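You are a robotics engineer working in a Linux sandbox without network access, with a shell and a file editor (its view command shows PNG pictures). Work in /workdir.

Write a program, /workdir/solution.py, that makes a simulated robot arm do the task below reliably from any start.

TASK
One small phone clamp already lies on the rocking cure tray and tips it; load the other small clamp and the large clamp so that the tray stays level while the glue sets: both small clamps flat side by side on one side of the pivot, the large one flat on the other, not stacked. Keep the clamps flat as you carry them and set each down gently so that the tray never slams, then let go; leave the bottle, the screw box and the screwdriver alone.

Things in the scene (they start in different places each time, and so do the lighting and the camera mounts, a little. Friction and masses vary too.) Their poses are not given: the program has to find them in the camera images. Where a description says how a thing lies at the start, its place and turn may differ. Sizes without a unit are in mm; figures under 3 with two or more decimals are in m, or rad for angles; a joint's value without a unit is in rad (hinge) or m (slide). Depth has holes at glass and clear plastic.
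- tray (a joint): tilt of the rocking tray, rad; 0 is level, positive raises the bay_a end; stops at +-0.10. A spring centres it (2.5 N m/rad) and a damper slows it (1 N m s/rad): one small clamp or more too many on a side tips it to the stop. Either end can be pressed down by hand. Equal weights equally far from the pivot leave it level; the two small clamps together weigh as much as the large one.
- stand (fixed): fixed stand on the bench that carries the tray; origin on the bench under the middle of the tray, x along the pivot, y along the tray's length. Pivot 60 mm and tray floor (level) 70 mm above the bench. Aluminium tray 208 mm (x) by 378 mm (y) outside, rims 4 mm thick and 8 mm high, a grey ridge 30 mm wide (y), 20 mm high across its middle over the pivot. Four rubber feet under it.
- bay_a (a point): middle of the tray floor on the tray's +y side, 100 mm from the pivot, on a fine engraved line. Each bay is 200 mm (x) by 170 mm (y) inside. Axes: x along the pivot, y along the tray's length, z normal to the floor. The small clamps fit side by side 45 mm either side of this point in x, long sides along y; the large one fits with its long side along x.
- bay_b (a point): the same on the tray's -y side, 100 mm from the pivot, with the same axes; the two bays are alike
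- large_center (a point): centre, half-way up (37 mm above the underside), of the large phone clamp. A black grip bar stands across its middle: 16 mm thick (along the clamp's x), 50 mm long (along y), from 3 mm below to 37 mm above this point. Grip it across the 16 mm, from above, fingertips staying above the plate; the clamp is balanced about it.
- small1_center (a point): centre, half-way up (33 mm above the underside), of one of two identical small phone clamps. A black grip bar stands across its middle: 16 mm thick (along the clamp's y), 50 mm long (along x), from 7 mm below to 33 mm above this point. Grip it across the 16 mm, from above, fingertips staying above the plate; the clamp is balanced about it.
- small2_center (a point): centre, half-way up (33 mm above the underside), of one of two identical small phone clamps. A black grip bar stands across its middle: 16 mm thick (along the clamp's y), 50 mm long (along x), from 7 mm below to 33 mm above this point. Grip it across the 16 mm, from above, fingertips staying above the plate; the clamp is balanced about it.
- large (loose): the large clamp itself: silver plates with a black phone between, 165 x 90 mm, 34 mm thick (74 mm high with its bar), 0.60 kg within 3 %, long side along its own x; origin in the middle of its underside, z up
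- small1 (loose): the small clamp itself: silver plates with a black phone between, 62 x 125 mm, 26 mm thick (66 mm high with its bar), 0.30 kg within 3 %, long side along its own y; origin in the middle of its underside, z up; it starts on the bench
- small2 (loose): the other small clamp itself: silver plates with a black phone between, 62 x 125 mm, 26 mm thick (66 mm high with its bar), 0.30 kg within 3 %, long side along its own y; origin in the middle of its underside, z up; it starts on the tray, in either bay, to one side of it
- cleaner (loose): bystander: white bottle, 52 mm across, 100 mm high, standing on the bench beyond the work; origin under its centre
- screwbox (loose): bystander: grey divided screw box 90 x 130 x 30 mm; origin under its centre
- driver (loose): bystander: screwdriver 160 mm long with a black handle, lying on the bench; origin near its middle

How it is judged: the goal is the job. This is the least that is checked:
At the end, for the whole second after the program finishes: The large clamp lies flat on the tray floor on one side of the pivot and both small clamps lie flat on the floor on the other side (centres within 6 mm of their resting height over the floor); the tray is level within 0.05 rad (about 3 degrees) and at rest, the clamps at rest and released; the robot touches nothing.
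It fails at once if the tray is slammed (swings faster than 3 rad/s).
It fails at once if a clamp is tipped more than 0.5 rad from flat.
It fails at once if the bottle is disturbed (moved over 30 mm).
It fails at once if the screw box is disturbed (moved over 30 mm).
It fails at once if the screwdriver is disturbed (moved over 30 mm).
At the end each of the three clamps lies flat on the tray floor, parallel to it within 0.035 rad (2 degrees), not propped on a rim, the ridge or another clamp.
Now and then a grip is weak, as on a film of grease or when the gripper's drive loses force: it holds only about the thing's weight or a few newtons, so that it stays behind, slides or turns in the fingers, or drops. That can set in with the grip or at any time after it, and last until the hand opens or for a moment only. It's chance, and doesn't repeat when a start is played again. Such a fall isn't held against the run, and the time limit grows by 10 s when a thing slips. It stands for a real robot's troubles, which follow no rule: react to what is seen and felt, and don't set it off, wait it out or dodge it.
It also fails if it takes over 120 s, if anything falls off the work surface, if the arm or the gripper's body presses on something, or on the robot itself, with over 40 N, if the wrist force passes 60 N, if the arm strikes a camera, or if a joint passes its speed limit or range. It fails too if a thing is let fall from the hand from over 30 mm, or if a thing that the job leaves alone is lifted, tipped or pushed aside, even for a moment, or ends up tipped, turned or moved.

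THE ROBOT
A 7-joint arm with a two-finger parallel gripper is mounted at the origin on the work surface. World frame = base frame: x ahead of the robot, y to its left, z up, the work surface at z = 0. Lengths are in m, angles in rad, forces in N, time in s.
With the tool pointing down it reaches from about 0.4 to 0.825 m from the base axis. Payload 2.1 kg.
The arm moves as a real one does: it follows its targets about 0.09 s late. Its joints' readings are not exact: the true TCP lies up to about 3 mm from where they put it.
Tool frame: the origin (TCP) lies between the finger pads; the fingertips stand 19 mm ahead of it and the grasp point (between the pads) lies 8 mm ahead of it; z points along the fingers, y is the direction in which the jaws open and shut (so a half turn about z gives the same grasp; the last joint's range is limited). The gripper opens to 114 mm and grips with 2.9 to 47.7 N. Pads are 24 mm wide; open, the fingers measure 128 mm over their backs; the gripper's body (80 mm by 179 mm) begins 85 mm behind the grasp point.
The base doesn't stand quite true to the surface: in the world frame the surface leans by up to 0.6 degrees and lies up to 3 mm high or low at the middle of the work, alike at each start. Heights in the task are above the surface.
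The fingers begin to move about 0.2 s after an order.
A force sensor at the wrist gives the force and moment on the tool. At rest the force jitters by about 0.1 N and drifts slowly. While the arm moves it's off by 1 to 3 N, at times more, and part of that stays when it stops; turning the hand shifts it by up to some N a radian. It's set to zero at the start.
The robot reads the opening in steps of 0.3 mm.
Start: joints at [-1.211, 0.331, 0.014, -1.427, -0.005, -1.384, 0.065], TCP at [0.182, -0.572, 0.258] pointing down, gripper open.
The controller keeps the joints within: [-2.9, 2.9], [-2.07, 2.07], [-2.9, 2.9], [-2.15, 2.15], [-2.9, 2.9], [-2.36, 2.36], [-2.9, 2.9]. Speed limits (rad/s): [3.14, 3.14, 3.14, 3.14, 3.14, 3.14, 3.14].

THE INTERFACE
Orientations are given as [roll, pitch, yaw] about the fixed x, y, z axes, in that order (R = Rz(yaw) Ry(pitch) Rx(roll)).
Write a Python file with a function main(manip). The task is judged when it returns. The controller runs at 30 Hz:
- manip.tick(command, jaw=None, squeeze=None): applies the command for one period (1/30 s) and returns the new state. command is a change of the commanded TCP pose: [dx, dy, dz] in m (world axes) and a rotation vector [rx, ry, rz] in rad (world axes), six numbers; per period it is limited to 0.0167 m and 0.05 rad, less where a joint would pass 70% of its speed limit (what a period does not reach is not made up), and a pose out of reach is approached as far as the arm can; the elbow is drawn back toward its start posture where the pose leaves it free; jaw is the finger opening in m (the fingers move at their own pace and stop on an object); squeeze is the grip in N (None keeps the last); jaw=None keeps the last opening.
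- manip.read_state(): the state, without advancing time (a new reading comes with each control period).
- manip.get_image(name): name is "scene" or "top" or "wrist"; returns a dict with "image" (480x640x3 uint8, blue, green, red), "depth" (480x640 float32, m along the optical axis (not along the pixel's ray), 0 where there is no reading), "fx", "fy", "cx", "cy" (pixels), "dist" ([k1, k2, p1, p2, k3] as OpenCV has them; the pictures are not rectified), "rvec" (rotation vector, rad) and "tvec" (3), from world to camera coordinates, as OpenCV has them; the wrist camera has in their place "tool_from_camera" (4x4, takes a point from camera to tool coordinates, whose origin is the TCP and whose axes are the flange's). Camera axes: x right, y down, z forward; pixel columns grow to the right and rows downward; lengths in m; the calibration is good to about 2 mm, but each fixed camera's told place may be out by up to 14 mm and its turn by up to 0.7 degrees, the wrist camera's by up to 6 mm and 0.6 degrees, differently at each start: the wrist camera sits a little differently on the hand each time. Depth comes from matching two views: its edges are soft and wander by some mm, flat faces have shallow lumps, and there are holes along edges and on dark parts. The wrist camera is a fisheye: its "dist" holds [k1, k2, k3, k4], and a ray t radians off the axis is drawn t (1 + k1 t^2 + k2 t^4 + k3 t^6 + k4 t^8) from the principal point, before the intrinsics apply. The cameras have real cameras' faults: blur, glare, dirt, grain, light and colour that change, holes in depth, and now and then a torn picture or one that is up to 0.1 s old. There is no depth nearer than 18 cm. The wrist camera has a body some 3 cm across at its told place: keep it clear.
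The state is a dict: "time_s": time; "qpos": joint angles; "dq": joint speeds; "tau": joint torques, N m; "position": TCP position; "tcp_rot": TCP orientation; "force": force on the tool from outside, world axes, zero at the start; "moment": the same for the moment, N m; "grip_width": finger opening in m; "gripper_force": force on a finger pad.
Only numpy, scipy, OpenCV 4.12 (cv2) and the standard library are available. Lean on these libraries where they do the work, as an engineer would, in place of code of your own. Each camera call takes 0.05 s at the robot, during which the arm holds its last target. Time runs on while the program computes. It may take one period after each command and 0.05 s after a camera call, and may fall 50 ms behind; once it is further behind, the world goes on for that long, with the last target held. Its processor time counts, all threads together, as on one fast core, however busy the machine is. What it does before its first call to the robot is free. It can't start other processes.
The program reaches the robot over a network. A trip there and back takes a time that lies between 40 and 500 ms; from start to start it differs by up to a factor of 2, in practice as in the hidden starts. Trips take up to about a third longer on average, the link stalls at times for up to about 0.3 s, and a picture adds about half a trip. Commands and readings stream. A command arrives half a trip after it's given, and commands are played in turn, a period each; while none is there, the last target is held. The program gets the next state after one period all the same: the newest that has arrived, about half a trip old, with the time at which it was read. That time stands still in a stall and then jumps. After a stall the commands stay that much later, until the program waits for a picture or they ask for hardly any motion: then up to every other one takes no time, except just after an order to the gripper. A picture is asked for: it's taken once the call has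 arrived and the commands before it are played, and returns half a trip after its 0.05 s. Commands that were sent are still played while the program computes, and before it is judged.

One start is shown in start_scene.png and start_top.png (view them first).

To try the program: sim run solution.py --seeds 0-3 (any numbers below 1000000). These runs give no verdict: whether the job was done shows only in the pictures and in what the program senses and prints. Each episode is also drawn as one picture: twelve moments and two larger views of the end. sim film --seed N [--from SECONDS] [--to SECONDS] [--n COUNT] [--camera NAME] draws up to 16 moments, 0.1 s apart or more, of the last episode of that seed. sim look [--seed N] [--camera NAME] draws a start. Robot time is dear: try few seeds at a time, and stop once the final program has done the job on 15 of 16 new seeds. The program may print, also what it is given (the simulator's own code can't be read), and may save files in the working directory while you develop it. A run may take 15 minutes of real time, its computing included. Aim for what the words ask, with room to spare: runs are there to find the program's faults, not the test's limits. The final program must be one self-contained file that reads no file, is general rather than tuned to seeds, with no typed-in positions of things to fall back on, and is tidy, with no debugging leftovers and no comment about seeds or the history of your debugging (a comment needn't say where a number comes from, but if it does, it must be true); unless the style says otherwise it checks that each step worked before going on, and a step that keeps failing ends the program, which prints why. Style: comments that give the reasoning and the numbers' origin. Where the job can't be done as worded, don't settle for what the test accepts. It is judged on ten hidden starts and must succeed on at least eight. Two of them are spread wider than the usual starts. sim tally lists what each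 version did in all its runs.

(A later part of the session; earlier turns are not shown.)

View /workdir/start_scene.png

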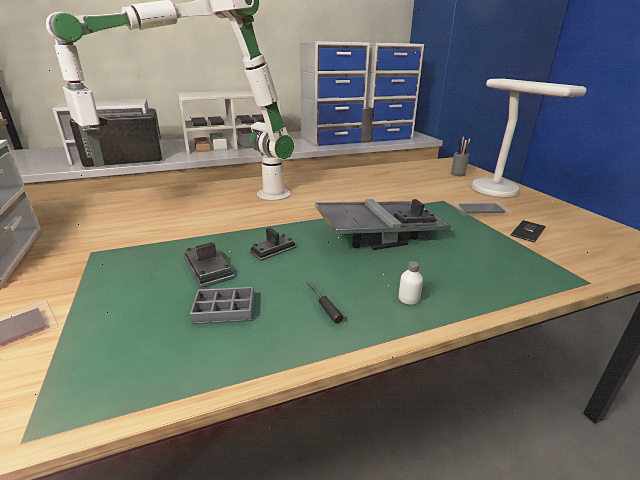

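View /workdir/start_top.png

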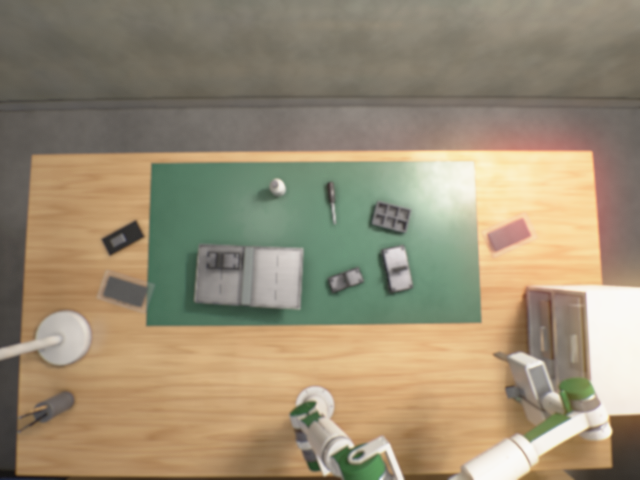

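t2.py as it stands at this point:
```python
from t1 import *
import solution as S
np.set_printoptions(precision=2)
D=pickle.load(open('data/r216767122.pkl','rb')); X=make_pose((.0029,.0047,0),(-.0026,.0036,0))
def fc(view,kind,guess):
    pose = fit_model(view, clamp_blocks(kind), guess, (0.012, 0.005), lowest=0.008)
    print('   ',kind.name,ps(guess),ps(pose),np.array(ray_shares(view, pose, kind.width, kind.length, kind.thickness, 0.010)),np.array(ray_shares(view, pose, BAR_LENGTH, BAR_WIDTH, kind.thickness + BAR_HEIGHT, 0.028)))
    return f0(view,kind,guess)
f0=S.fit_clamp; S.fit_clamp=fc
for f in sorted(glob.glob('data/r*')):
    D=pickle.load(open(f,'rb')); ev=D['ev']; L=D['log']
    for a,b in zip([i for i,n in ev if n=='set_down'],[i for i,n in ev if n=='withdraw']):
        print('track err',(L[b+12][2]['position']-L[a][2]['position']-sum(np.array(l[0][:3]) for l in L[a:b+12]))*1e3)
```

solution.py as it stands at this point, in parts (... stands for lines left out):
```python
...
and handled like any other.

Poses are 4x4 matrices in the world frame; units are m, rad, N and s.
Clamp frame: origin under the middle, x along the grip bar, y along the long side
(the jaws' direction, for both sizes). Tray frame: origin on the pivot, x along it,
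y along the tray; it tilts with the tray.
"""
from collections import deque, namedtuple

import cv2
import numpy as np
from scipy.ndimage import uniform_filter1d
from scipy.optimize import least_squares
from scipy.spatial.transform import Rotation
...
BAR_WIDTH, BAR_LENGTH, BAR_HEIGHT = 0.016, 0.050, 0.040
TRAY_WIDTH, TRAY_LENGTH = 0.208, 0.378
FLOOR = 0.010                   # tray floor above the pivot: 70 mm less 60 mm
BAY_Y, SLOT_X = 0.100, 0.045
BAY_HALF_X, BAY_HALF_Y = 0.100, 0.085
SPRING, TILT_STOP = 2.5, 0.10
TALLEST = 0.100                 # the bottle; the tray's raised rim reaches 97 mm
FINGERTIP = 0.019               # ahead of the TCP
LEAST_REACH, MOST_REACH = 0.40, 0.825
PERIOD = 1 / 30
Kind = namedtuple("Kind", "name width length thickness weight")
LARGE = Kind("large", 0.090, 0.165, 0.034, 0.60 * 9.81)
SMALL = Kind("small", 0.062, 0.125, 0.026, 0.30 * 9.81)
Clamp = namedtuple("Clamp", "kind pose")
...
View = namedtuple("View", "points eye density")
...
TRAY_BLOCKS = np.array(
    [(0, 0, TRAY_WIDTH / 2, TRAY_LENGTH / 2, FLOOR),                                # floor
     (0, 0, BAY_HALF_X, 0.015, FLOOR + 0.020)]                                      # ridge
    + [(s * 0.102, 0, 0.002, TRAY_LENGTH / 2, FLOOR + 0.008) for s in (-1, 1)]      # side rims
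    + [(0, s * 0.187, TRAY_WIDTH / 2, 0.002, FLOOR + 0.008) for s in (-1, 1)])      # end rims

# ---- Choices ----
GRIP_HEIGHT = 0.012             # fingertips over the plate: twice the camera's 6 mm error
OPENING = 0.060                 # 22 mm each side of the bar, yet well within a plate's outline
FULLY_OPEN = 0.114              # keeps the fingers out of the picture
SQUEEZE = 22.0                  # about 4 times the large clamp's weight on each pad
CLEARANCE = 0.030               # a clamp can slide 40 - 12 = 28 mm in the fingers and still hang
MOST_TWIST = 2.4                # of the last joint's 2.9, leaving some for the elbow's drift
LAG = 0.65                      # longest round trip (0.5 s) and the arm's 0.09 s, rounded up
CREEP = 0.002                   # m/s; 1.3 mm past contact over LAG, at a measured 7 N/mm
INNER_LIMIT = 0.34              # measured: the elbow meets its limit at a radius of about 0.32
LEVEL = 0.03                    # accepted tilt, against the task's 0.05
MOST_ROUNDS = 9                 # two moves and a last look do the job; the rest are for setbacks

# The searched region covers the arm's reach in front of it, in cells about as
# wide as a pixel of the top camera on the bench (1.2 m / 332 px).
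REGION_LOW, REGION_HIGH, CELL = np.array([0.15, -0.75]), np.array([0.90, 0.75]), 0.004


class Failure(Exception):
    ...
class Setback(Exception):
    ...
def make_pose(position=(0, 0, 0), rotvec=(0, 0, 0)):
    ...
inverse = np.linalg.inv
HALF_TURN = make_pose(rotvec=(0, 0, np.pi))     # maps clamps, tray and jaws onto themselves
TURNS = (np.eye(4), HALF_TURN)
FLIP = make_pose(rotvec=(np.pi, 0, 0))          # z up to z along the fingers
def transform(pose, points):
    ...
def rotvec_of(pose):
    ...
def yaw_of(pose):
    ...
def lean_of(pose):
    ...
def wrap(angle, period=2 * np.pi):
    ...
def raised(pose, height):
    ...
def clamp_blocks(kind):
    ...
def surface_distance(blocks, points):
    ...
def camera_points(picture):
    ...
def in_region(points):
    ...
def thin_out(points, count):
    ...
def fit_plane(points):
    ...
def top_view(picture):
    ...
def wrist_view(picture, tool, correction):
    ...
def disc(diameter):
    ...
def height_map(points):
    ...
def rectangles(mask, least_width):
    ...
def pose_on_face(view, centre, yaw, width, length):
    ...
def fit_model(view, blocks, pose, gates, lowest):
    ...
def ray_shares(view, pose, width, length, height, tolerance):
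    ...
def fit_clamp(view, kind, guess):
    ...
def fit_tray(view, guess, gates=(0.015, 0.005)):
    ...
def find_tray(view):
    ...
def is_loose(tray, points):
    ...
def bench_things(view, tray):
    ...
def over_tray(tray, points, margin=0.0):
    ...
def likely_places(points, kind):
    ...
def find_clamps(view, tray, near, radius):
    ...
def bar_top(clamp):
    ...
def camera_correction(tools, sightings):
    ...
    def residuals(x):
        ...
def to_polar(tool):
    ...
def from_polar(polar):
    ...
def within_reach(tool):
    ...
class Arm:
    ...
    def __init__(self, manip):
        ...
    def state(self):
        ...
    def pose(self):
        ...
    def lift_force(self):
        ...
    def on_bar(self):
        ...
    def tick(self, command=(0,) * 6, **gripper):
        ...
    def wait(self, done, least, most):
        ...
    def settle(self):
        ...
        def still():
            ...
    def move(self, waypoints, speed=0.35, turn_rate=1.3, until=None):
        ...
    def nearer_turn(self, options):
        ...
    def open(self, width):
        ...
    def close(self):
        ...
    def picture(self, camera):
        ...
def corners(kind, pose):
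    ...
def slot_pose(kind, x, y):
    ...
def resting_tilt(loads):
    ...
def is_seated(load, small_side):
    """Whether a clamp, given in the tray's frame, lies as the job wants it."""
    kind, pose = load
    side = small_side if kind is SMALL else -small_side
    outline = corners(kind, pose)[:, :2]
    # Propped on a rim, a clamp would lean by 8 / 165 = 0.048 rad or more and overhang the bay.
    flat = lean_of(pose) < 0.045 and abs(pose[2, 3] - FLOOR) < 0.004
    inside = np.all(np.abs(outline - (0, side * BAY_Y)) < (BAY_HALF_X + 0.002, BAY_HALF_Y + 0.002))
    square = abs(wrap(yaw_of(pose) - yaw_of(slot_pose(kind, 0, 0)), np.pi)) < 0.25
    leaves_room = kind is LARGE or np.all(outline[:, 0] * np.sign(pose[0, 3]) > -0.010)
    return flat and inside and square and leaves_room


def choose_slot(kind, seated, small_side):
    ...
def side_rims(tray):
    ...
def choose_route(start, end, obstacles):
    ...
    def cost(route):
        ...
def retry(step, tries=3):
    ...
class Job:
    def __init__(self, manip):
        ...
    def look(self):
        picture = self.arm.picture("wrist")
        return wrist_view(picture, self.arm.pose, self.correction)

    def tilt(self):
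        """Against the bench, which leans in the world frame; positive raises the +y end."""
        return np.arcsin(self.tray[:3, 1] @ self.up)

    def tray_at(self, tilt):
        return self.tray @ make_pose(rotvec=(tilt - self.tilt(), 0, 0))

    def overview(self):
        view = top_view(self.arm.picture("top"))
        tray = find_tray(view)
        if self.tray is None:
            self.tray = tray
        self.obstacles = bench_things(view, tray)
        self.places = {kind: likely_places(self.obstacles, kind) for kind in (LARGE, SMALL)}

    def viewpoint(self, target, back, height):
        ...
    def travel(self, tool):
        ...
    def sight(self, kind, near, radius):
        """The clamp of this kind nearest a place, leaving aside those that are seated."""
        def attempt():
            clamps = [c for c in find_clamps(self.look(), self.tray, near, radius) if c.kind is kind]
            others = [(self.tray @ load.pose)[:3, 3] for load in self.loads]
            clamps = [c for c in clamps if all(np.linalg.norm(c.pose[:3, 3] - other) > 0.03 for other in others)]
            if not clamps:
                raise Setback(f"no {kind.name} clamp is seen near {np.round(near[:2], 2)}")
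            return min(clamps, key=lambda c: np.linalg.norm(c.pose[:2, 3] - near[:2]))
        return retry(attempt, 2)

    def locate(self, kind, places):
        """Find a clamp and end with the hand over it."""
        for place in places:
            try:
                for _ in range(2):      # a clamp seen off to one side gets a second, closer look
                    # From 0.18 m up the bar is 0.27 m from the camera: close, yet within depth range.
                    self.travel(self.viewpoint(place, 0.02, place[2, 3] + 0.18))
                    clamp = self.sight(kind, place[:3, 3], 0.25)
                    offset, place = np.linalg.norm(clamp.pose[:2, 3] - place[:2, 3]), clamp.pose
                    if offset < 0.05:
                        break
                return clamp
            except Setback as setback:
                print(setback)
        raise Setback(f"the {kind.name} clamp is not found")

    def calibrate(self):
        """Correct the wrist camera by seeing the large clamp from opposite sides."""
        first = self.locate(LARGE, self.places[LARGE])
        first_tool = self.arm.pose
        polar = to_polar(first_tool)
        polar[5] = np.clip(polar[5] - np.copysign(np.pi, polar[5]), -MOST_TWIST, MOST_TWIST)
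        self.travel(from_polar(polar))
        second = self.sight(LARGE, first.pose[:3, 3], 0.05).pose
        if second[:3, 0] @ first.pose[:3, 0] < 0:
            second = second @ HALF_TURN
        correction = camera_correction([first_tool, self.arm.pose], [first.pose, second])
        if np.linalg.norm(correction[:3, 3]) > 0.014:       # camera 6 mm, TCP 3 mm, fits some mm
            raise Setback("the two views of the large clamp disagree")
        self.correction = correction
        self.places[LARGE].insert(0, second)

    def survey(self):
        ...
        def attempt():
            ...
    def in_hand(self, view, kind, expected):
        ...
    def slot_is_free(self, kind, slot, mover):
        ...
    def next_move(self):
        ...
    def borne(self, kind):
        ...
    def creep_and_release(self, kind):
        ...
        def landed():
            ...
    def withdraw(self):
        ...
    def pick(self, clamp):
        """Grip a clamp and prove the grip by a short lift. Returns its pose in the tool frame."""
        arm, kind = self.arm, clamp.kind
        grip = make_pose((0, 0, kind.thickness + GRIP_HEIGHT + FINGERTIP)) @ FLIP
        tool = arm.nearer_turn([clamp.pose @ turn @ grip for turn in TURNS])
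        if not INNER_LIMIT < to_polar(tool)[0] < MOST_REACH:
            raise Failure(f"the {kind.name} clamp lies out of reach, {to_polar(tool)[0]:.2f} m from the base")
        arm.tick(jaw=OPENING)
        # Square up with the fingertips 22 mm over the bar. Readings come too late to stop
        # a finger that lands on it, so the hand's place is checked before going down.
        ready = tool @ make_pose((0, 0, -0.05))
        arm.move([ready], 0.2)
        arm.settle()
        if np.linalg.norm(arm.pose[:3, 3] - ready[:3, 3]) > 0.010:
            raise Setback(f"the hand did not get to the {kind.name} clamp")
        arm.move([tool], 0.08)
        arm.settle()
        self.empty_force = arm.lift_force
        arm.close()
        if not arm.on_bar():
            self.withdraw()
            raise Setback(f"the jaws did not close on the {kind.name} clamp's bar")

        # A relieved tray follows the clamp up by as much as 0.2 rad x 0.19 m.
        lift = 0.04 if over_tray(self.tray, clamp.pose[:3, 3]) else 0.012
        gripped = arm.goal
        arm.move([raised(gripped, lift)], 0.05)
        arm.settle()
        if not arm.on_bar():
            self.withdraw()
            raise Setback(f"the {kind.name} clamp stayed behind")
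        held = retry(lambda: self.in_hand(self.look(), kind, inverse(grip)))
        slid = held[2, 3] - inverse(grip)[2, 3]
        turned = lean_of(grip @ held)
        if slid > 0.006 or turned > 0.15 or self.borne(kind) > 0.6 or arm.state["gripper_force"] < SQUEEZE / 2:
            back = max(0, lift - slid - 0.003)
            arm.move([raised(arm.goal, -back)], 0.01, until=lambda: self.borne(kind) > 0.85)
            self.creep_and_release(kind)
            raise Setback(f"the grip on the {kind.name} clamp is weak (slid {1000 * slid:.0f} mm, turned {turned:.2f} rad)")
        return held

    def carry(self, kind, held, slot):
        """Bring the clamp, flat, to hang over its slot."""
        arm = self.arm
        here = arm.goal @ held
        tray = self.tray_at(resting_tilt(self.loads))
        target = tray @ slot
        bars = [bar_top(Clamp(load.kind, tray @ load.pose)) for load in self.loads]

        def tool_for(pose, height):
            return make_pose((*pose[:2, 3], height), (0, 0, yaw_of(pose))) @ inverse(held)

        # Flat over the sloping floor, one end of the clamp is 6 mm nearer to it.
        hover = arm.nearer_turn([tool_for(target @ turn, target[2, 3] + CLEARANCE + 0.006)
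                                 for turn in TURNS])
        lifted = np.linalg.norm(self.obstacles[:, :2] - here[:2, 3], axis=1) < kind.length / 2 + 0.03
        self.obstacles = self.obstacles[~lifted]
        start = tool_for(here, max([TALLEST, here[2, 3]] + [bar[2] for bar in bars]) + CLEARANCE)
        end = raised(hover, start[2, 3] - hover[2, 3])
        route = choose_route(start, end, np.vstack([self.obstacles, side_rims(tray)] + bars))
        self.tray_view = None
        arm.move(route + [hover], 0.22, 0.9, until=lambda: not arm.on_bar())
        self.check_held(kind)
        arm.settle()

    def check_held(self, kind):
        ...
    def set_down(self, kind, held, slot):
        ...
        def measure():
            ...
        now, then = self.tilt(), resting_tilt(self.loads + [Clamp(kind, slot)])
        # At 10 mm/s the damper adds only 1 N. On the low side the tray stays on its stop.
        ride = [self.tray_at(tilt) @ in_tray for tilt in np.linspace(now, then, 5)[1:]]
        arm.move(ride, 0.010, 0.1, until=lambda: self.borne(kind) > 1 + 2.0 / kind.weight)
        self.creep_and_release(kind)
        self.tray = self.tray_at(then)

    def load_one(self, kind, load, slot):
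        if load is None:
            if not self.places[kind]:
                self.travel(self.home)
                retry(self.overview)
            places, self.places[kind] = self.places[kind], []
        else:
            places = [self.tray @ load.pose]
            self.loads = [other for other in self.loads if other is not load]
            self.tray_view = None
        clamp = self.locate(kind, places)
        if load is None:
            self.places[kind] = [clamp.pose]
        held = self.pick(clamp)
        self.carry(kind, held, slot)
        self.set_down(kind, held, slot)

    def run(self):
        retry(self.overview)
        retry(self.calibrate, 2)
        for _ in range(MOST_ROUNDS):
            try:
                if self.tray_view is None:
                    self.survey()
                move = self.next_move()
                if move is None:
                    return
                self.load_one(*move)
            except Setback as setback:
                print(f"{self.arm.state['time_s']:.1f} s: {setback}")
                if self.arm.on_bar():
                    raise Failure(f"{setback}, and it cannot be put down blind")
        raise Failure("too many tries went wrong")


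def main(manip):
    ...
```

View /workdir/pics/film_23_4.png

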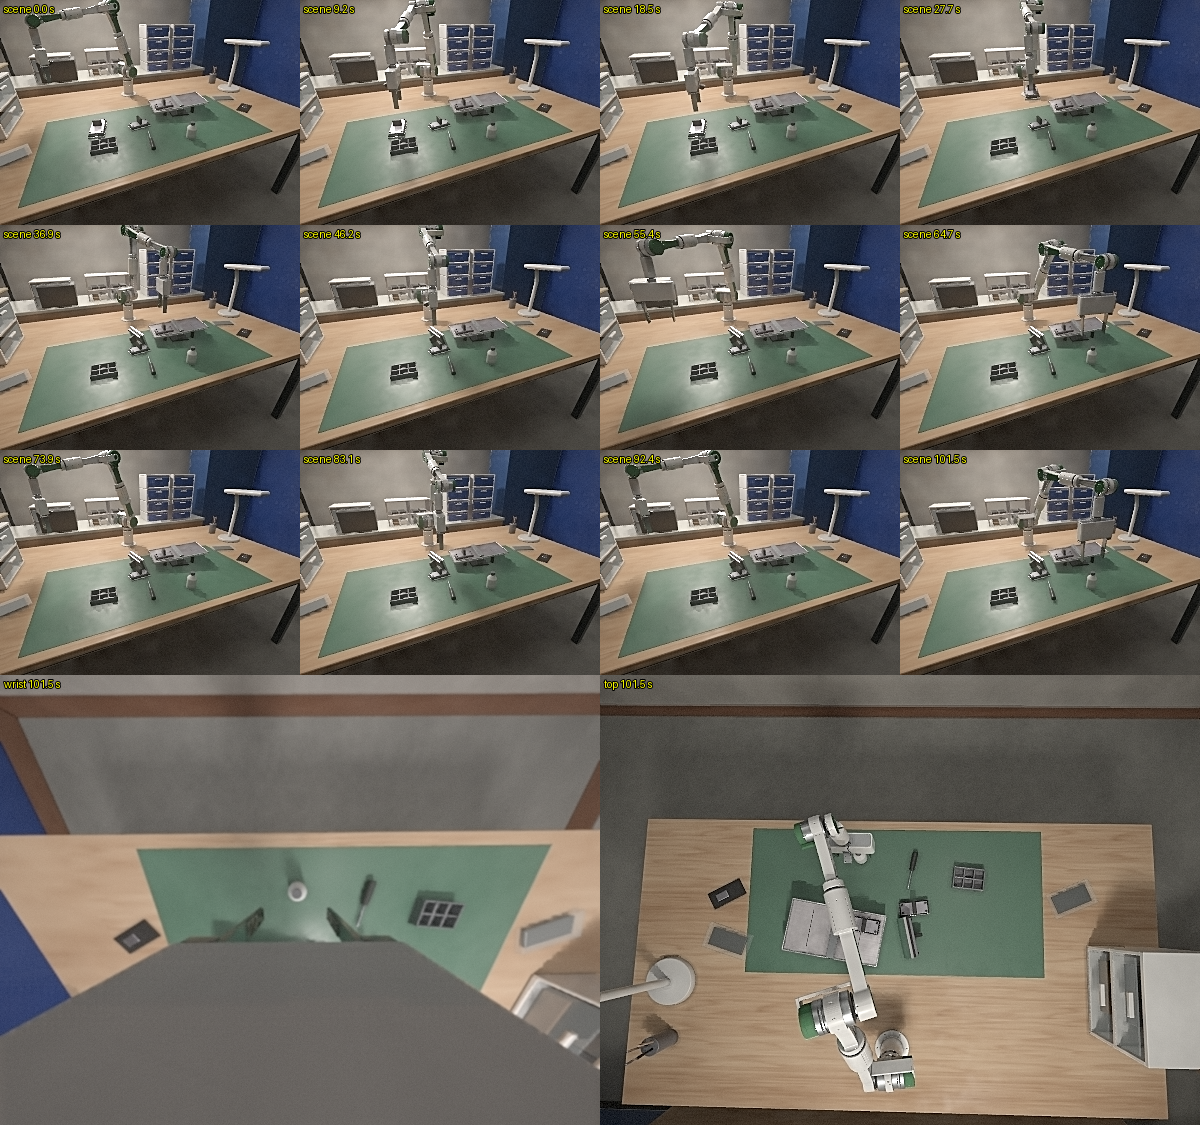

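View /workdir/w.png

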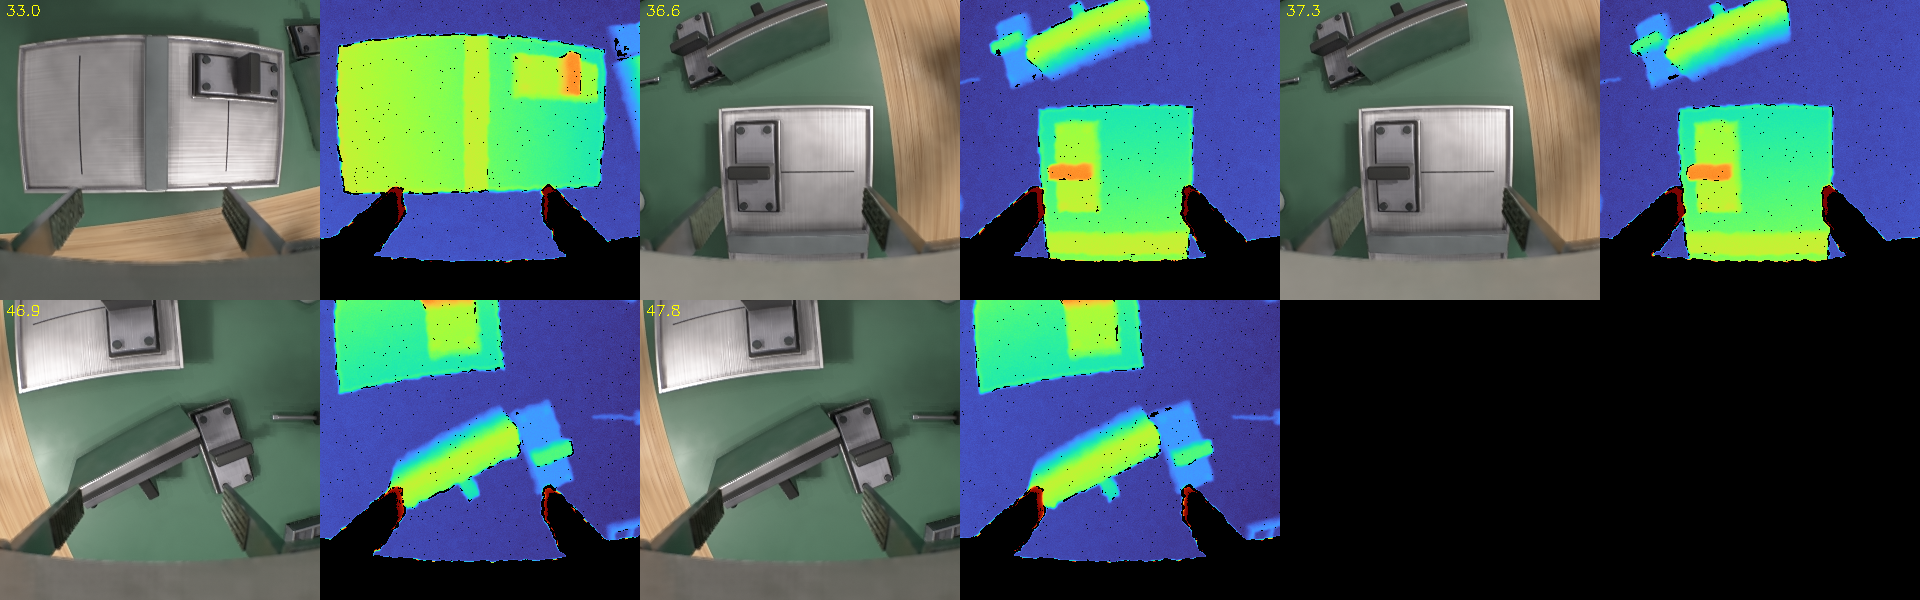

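```bash
cd /workdir; python3 - <<'E'
exec(open('ed.py').read())
rep('from collections import deque, namedtuple','from collections import Counter, deque, namedtuple')
rep('''        for _ in range(MOST_ROUNDS):''','''        setbacks = Counter()
        for _ in range(MOST_ROUNDS):''')
rep('''put down blind")
''','''put down blind")
                setbacks[str(setback)] += 1
                if setbacks[str(setback)] == MOST_REPEATS:
                    raise Failure(f"{setback}, {MOST_REPEATS} times over")
''')
rep('MOST_ROUNDS = 9 ','MOST_REPEATS = 3                # the same setback this often is not chance\nMOST_ROUNDS = 9 ')
rep('''        raise Setback(f"the {kind.name} clamp is not found")''','''        self.tray_view = None           # it may be on the tray after all
        raise Setback(f"the {kind.name} clamp is not found lying upright")''')
rep('''            raise Setback(f"the grip on the {kind.name} clamp is weak (slid {1000 * slid:.0f} mm, turned {turned:.2f} rad)")''','''            raise Setback(f"the grip on the {kind.name} clamp is weak: "
                          f"it slid {1000 * slid:.1f} mm and turned {turned:.2f} rad")''')
rep('''        if slid > 0.006 or''','''        # A sound grip shows up to 3 mm and 0.02 rad here, from the camera's errors. After
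        # a weak one the clamp is put back, to be gripped afresh.
        if slid > 0.006 or''')
rep('lean_of(pose) < 0.045','lean_of(pose) < 0.03')
rep('radius of about 0.32','radius of about 0.33')
rep("# about 4 times the large clamp's weight on each pad","# near 4 x the large clamp's weight; more would only harden a jam")
rep('''CLEARANCE + 0.006)
                                 for turn in TURNS])''','''CLEARANCE + 0.006) for turn in TURNS])''')
rep('''        lifted = np''','''        # The clamp in the hand is no longer among the things on the bench.
        lifted = np''')
rep('''    def load_one(self, kind, load, slot):
''','''    def load_one(self, kind, load, slot):
        """Move one clamp to its slot: the given load on the tray, or else one off the bench."""
''')
rep('''        if load is None:
            if not self.places[kind]:
''','''        if load is None:
            if not self.places[kind]:       # every lead has been tried: ask the top camera again
''')
rep('''    def overview(self):
''','''    def overview(self):
        """Rough places of everything. The stand is fixed, so a better tray pose is kept."""
''')
rep("leaving aside those that are seated","leaving aside those that are to stay on the tray")
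rep('''    def tray_at(self, tilt):
''','''    def tray_at(self, tilt):
        """The tray's pose were it to rock to this tilt."""
''')
rep('''    square = abs''','''    # The task sets no turn; up to 0.25 rad the clamps still lie side by side.
    square = abs''')
rep('''        """Correct the wrist camera by seeing the large clamp from opposite sides."""''','''        """Correct the wrist camera by seeing the large clamp before and after a half turn of the hand."""''')
save()
E
awk 'length>120' solution.py; python3 -c "import solution"; sim run solution.py --seeds 100-107
```

```text
seed 100: ran (64.69 s, 0.98 s of it while the program computed)
  peaks (forces smoothed over 0.04 s; joint_speed as a share of its limit): {'wrist_N': 6.86, 'joint_speed': 0.52}
  printed:
    13.1 s: tray tilt -0.100 rad; small at [-52.  96.] mm
    37.3 s: tray tilt -0.099 rad; small at [47. 92.] mm, small at [-51.  96.] mm
    63.1 s: tray tilt -0.002 rad; large at [   4. -100.] mm, small at [47. 93.] mm, small at [-51.  96.] mm
    Done: the three clamps are seated and the tray is level.
seed 101: ran (64.56 s, 0.94 s of it while the program computed)
  peaks (forces smoothed over 0.04 s; joint_speed as a share of its limit): {'wrist_N': 7.06, 'joint_speed': 0.43}
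  printed:
    13.1 s: tray tilt -0.099 rad; small at [-57.  95.] mm
    37.1 s: tray tilt -0.099 rad; small at [46. 93.] mm, small at [-56.  95.] mm
    62.9 s: tray tilt +0.009 rad; large at [   7. -100.] mm, small at [46. 93.] mm, small at [-56.  95.] mm
    Done: the three clamps are seated and the tray is level.
seed 102: ran (66.24 s, 0.51 s of it while the program computed)
  peaks (forces smoothed over 0.04 s; joint_speed as a share of its limit): {'wrist_N': 7.24, 'joint_speed': 0.43}
  printed:
    13.2 s: tray tilt +0.100 rad; small at [ -50. -112.] mm
    41.3 s: tray tilt -0.100 rad; large at [ -2. 112.] mm, small at [ -49. -111.] mm
    64.6 s: tray tilt +0.009 rad; large at [ -3. 112.] mm, small at [ -50. -111.] mm, small at [  46. -116.] mm
    Done: the three clamps are seated and the tray is level.
seed 103: ran (64.84 s, 0.58 s of it while the program computed)
  peaks (forces smoothed over 0.04 s; joint_speed as a share of its limit): {'wrist_N': 7.11, 'joint_speed': 0.54}
  printed:
    11.7 s: tray tilt +0.100 rad; small at [ -46. -103.] mm
    40.9 s: tray tilt -0.100 rad; large at [  7. 102.] mm, small at [ -47. -105.] mm
    63.2 s: tray tilt +0.003 rad; large at [  6. 102.] mm, small at [  48. -104.] mm, small at [ -47. -104.] mm
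    Done: the three clamps are seated and the tray is level.
seed 104: ran (80.39 s, 0.65 s of it while the program computed)
  peaks (forces smoothed over 0.04 s; joint_speed as a share of its limit): {'wrist_N': 7.09, 'joint_speed': 0.43}
  printed:
    14.2 s: tray tilt -0.100 rad; small at [53. 90.] mm
    27.1 s: the grip on the small clamp is weak: it slid 12.4 mm and turned 0.00 rad
    50.9 s: tray tilt -0.099 rad; small at [-37.  87.] mm, small at [54. 90.] mm
    78.7 s: tray tilt +0.003 rad; large at [ -3. -92.] mm, small at [-37.  88.] mm, small at [53. 90.] mm
    Done: the three clamps are seated and the tray is level.
seed 105: ran (63.18 s, 0.43 s of it while the program computed)
  peaks (forces smoothed over 0.04 s; joint_speed as a share of its limit): {'wrist_N': 7.0, 'joint_speed': 0.43}
  printed:
    12.4 s: tray tilt -0.100 rad; small at [54. 98.] mm
    34.9 s: tray tilt -0.099 rad; small at [54. 97.] mm, small at [-39.  94.] mm
    61.5 s: tray tilt +0.004 rad; large at [   5. -102.] mm, small at [-39.  95.] mm, small at [54. 98.] mm
    Done: the three clamps are seated and the tray is level.
seed 106: ran (65.58 s, 0.62 s of it while the program computed)
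  peaks (forces smoothed over 0.04 s; joint_speed as a share of its limit): {'wrist_N': 7.13, 'joint_speed': 0.45}
  printed:
    12.8 s: tray tilt +0.100 rad; small at [ -52. -110.] mm
    40.6 s: tray tilt -0.100 rad; large at [  6. 109.] mm, small at [ -52. -111.] mm
    64.0 s: tray tilt +0.005 rad; large at [  5. 110.] mm, small at [  49. -112.] mm, small at [ -52. -110.] mm
    Done: the three clamps are seated and the tray is level.
seed 107: ran (69.18 s, 0.51 s of it while the program computed)
  peaks (forces smoothed over 0.04 s; joint_speed as a share of its limit): {'wrist_N': 6.98, 'joint_speed': 0.42}
  printed:
    13.9 s: tray tilt -0.100 rad; small at [-50.  96.] mm
    40.6 s: tray tilt -0.099 rad; small at [48. 93.] mm, small at [-51.  95.] mm
    67.5 s: tray tilt +0.004 rad; large at [ -3. -99.] mm, small at [48. 93.] mm, small at [-51.  95.] mm
    Done: the three clamps are seated and the tray is level.
seed 100 drawn, picture: /workdir/pics/film_33_100.png
seed 101 drawn, picture: /workdir/pics/film_33_101.png
seed 102 drawn, picture: /workdir/pics/film_33_102.png
seed 103 drawn, picture: /workdir/pics/film_33_103.png
seed 104 drawn, picture: /workdir/pics/film_33_104.png
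seed 105 drawn, picture: /workdir/pics/film_33_105.png
seed 106 drawn, picture: /workdir/pics/film_33_106.png
seed 107 drawn, picture: /workdir/pics/film_33_107.png
8 run
```

```bash
cd /workdir; sim run solution.py --seeds 108-115
```

```text
seed 108: ran (69.76 s, 0.54 s of it while the program computed)
  peaks (forces smoothed over 0.04 s; joint_speed as a share of its limit): {'wrist_N': 6.93, 'joint_speed': 0.55}
  printed:
    13.0 s: tray tilt +0.100 rad; small at [ 45. -90.] mm
    43.1 s: tray tilt -0.100 rad; large at [ 1. 91.] mm, small at [ 45. -90.] mm
    68.0 s: tray tilt +0.021 rad; large at [ 1. 91.] mm, small at [-43. -94.] mm, small at [ 45. -91.] mm
    Done: the three clamps are seated and the tray is level.
seed 109: ran (85.04 s, 0.65 s of it while the program computed)
  peaks (forces smoothed over 0.04 s; joint_speed as a share of its limit): {'wrist_N': 7.82, 'joint_speed': 0.44}
  printed:
    14.6 s: tray tilt -0.100 rad; small at [-47. 110.] mm
    40.8 s: tray tilt -0.099 rad; small at [-47. 111.] mm, small at [ 49. 108.] mm
    55.8 s: the grip on the large clamp is weak: it slid 14.0 mm and turned 0.00 rad
    83.2 s: tray tilt +0.008 rad; large at [  -1. -115.] mm, small at [ 49. 107.] mm, small at [-48. 110.] mm
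    Done: the three clamps are seated and the tray is level.
seed 110: ran (63.23 s, 0.64 s of it while the program computed)
  peaks (forces smoothed over 0.04 s; joint_speed as a share of its limit): {'wrist_N': 10.1, 'joint_speed': 0.44}
  printed:
    12.5 s: tray tilt -0.099 rad; small at [-51. 109.] mm
    37.5 s: tray tilt -0.099 rad; small at [ 45. 106.] mm, small at [-51. 109.] mm
    61.6 s: tray tilt +0.015 rad; large at [  -0. -114.] mm, small at [-52. 109.] mm, small at [ 46. 106.] mm
    Done: the three clamps are seated and the tray is level.
seed 111: ran (66.03 s, 0.6 s of it while the program computed)
  peaks (forces smoothed over 0.04 s; joint_speed as a share of its limit): {'wrist_N': 7.1, 'joint_speed': 0.55}
  printed:
    11.7 s: tray tilt +0.100 rad; small at [  55. -101.] mm
    39.0 s: tray tilt -0.100 rad; large at [ -4. 102.] mm, small at [  55. -101.] mm
    64.4 s: tray tilt +0.005 rad; large at [ -4. 103.] mm, small at [ -38. -107.] mm, small at [  55. -101.] mm
    Done: the three clamps are seated and the tray is level.
seed 112: ran (66.55 s, 0.67 s of it while the program computed)
  peaks (forces smoothed over 0.04 s; joint_speed as a share of its limit): {'wrist_N': 7.08, 'joint_speed': 0.44}
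  printed:
    12.5 s: tray tilt +0.099 rad; small at [ 47. -95.] mm
    41.6 s: tray tilt -0.100 rad; large at [-2. 95.] mm, small at [ 47. -95.] mm
    65.0 s: tray tilt +0.006 rad; large at [-3. 95.] mm, small at [-42. -97.] mm, small at [ 47. -95.] mm
    Done: the three clamps are seated and the tray is level.
seed 113: ran (68.8 s, 0.61 s of it while the program computed)
  peaks (forces smoothed over 0.04 s; joint_speed as a share of its limit): {'wrist_N': 7.05, 'joint_speed': 0.43}
  printed:
    13.0 s: tray tilt +0.100 rad; small at [-46. -94.] mm
    40.0 s: tray tilt -0.100 rad; large at [-5. 94.] mm, small at [-45. -95.] mm
    67.0 s: tray tilt +0.005 rad; large at [-5. 94.] mm, small at [ 52. -97.] mm, small at [-45. -94.] mm
    Done: the three clamps are seated and the tray is level.
seed 114: ran (63.98 s, 0.39 s of it while the program computed)
  peaks (forces smoothed over 0.04 s; joint_speed as a share of its limit): {'wrist_N': 7.02, 'joint_speed': 0.43}
  printed:
    11.2 s: tray tilt +0.100 rad; small at [ -51. -109.] mm
    39.8 s: tray tilt -0.100 rad; large at [ -1. 109.] mm, small at [ -52. -109.] mm
    62.4 s: tray tilt +0.010 rad; large at [ -1. 109.] mm, small at [  48. -113.] mm, small at [ -51. -110.] mm
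    Done: the three clamps are seated and the tray is level.
seed 115: ran (60.61 s, 0.43 s of it while the program computed)
  peaks (forces smoothed over 0.04 s; joint_speed as a share of its limit): {'wrist_N': 7.02, 'joint_speed': 0.43}
  printed:
    11.4 s: tray tilt -0.099 rad; small at [55. 95.] mm
    35.2 s: tray tilt -0.099 rad; small at [56. 94.] mm, small at [-37.  93.] mm
    59.0 s: tray tilt +0.007 rad; large at [  -2. -100.] mm, small at [-38.  94.] mm, small at [57. 95.] mm
    Done: the three clamps are seated and the tray is level.
seed 108 drawn, picture: /workdir/pics/film_41_108.png
seed 109 drawn, picture: /workdir/pics/film_41_109.png
seed 110 drawn, picture: /workdir/pics/film_41_110.png
seed 111 drawn, picture: /workdir/pics/film_41_111.png
seed 112 drawn, picture: /workdir/pics/film_41_112.png
seed 113 drawn, picture: /workdir/pics/film_41_113.png
seed 114 drawn, picture: /workdir/pics/film_41_114.png
seed 115 drawn, picture: /workdir/pics/film_41_115.png
8 run
```

```bash
cd /workdir; python3 - <<'E'
import cv2,glob,numpy as np
t=[]
for s in range(100,116):
    im=cv2.imread(glob.glob('pics/film_*_%d.png'%s)[0]); a=im[715:1005,70:550].copy(); cv2.putText(a,str(s),(5,20),0,.7,(0,255,255),2); t.append(a)
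cv2.imwrite('o.png',np.vstack([np.hstack(t[i:i+4]) for i in range(0,16,4)]))
E
sim tally; grep -n -i 'seed\|debug\|pickle\|open(' solution.py
```

View /workdir/o.png

View /workdir/pics/film_41_108.png

```text
version 1, cap.py: 4 runs, on seeds 0-3; peak wrist force 0 N, highest fall 0 mm, largest shift of a thing to be left alone 0 mm
version 2, cap2.py: 3 runs, on seeds 1-3; peak wrist force 11 N, highest fall 0 mm, largest shift of a thing to be left alone 0 mm
version 3, dev.py: 3 runs, on seeds 0-2; peak wrist force 8 N, highest fall 0 mm, largest shift of a thing to be left alone 0 mm
version 4, dev.py: 8 runs, on seeds 3-10; peak wrist force 8 N, highest fall 0 mm, largest shift of a thing to be left alone 0 mm
version 5, devi.py: 1 runs, on seeds 9; peak wrist force 7 N, highest fall 119 mm, largest shift of a thing to be left alone 7 mm
version 6, devi.py: 2 runs, on seeds 1-2; peak wrist force 60 N, highest fall 53 mm, largest shift of a thing to be left alone 0 mm
version 7, devi.py: 1 runs, on seeds 6; peak wrist force 7 N, highest fall 67 mm, largest shift of a thing to be left alone 0 mm
version 8, devi.py: 1 runs, on seeds 4; peak wrist force 7 N, highest fall 55 mm, largest shift of a thing to be left alone 0 mm
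version 9, devi.py: 1 runs, on seeds 7; peak wrist force 7 N, highest fall 40 mm, largest shift of a thing to be left alone 0 mm
version 10, devi.py: 1 runs, on seeds 3; peak wrist force 7 N, highest fall 102 mm, largest shift of a thing to be left alone 0 mm
version 11, solution.py as it stands: 16 runs, on seeds 100-115; peak wrist force 10 N, highest fall 0 mm, largest shift of a thing to be left alone 0 mm
487:    def open(self, width):
783:        self.arm.open(OPENING)
```

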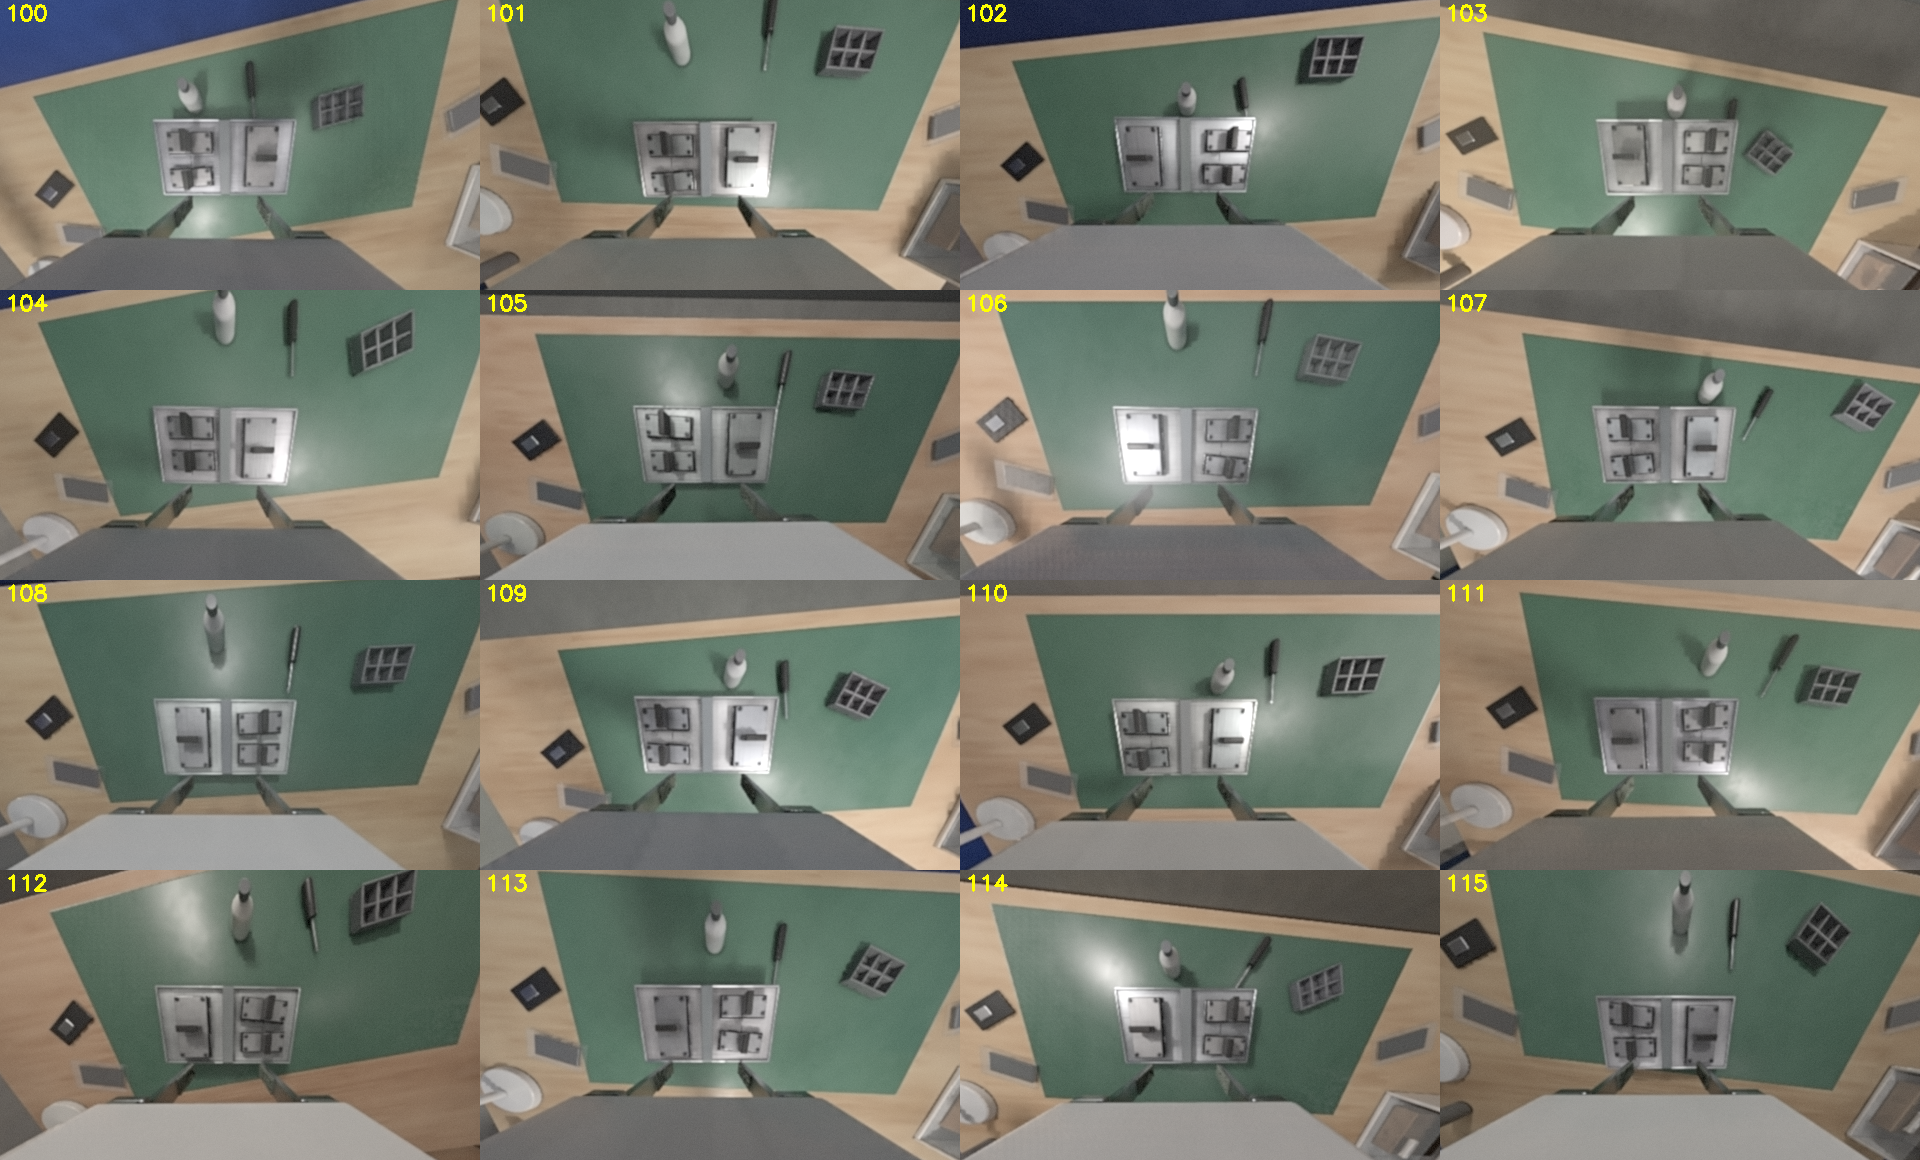

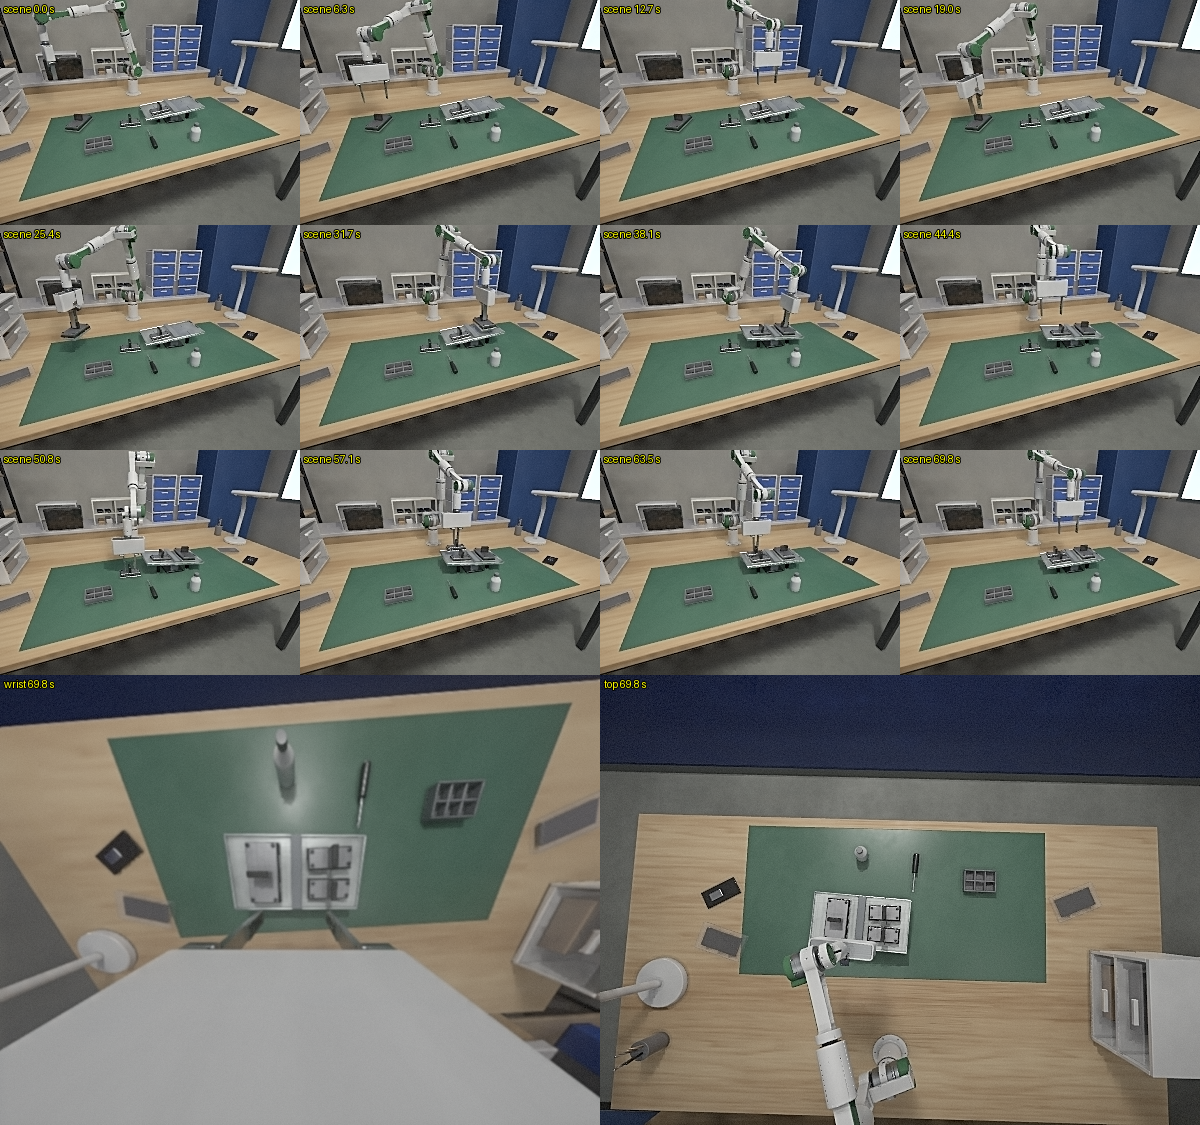

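```bash
cd /workdir; wc -l solution.py; grep -E '^\s*(def|class) ' solution.py | sort | uniq -d; sed -n 1,85p solution.py; mkdir -p dev; mv base.py cap*.py dev.py devi.py ed.py hm.py hooks.py inj.py lg.py t?.py vw.py wv.py g?.sh o*.png w.png data dev/; ls
```

```text
945 solution.py
        def attempt():
    def __init__(self, manip):
"""Load the rocking cure tray so that it ends level.

The top camera finds things roughly. The wrist camera's depth then gives their
poses, by fitting box models of the stated sizes. Only depth is used, since it
hardly changes with the light. The program then repeats: look at the tray, take a
clamp that is not yet seated, carry it over, ride the tray down with it until the
wrist no longer feels its weight, and let go. A clamp that slips is found again
and handled like any other.

Poses are 4x4 matrices in the world frame; units are m, rad, N and s.
Clamp frame: origin under the middle, x along the grip bar, y along the long side
(the jaws' direction, for both sizes). Tray frame: origin on the pivot, x along it,
y along the tray; it tilts with the tray.
"""
from collections import Counter, deque, namedtuple

import cv2
import numpy as np
from scipy.ndimage import uniform_filter1d
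from scipy.optimize import least_squares
from scipy.spatial.transform import Rotation

# ---- Sizes and physics, from the task description ----
BAR_WIDTH, BAR_LENGTH, BAR_HEIGHT = 0.016, 0.050, 0.040
TRAY_WIDTH, TRAY_LENGTH = 0.208, 0.378
FLOOR = 0.010                   # tray floor above the pivot: 70 mm less 60 mm
BAY_Y, SLOT_X = 0.100, 0.045
BAY_HALF_X, BAY_HALF_Y = 0.100, 0.085
SPRING, TILT_STOP = 2.5, 0.10
TALLEST = 0.100                 # the bottle; the tray's raised rim reaches 97 mm
FINGERTIP = 0.019               # ahead of the TCP
LEAST_REACH, MOST_REACH = 0.40, 0.825
PERIOD = 1 / 30

Kind = namedtuple("Kind", "name width length thickness weight")
LARGE = Kind("large", 0.090, 0.165, 0.034, 0.60 * 9.81)
SMALL = Kind("small", 0.062, 0.125, 0.026, 0.30 * 9.81)
Clamp = namedtuple("Clamp", "kind pose")
# World points, where they were seen from, and how many rays there are per steradian.
View = namedtuple("View", "points eye density")

# Things are only seen from above, so a model is a list of upright blocks with no
# underside: (centre x, centre y, half size x, half size y, top).
TRAY_BLOCKS = np.array(
    [(0, 0, TRAY_WIDTH / 2, TRAY_LENGTH / 2, FLOOR),                                # floor
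     (0, 0, BAY_HALF_X, 0.015, FLOOR + 0.020)]                                      # ridge
    + [(s * 0.102, 0, 0.002, TRAY_LENGTH / 2, FLOOR + 0.008) for s in (-1, 1)]      # side rims
    + [(0, s * 0.187, TRAY_WIDTH / 2, 0.002, FLOOR + 0.008) for s in (-1, 1)])      # end rims

# ---- Choices ----
GRIP_HEIGHT = 0.012             # fingertips over the plate: twice the camera's 6 mm error
OPENING = 0.060                 # 22 mm each side of the bar, yet well within a plate's outline
FULLY_OPEN = 0.114              # keeps the fingers out of the picture
SQUEEZE = 22.0                  # near 4 x the large clamp's weight; more would only harden a jam
CLEARANCE = 0.030               # a clamp can slide 40 - 12 = 28 mm in the fingers and still hang
MOST_TWIST = 2.4                # of the last joint's 2.9, leaving some for the elbow's drift
LAG = 0.65                      # longest round trip (0.5 s) and the arm's 0.09 s, rounded up
CREEP = 0.002                   # m/s; 1.3 mm past contact over LAG, at a measured 7 N/mm
INNER_LIMIT = 0.34              # measured: the elbow meets its limit at a radius of about 0.33
LEVEL = 0.03                    # accepted tilt, against the task's 0.05
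MOST_REPEATS = 3                # the same setback this often is not chance
MOST_ROUNDS = 9                 # two moves and a last look do the job; the rest are for setbacks

# The searched region covers the arm's reach in front of it, in cells about as
# wide as a pixel of the top camera on the bench (1.2 m / 332 px).
REGION_LOW, REGION_HIGH, CELL = np.array([0.15, -0.75]), np.array([0.90, 0.75]), 0.004


class Failure(Exception):
    """The job cannot go on; the message says why."""


class Setback(Exception):
    """A step did not work, but is worth trying again after a fresh look."""


# ---------------------------------------------------------------- geometry

def make_pose(position=(0, 0, 0), rotvec=(0, 0, 0)):
    pose = np.eye(4)
    pose[:3, :3] = Rotation.from_rotvec(rotvec).as_matrix()
    pose[:3, 3] = position
    return pose


dev
pics
solution.py
start_scene.png
start_top.png
```

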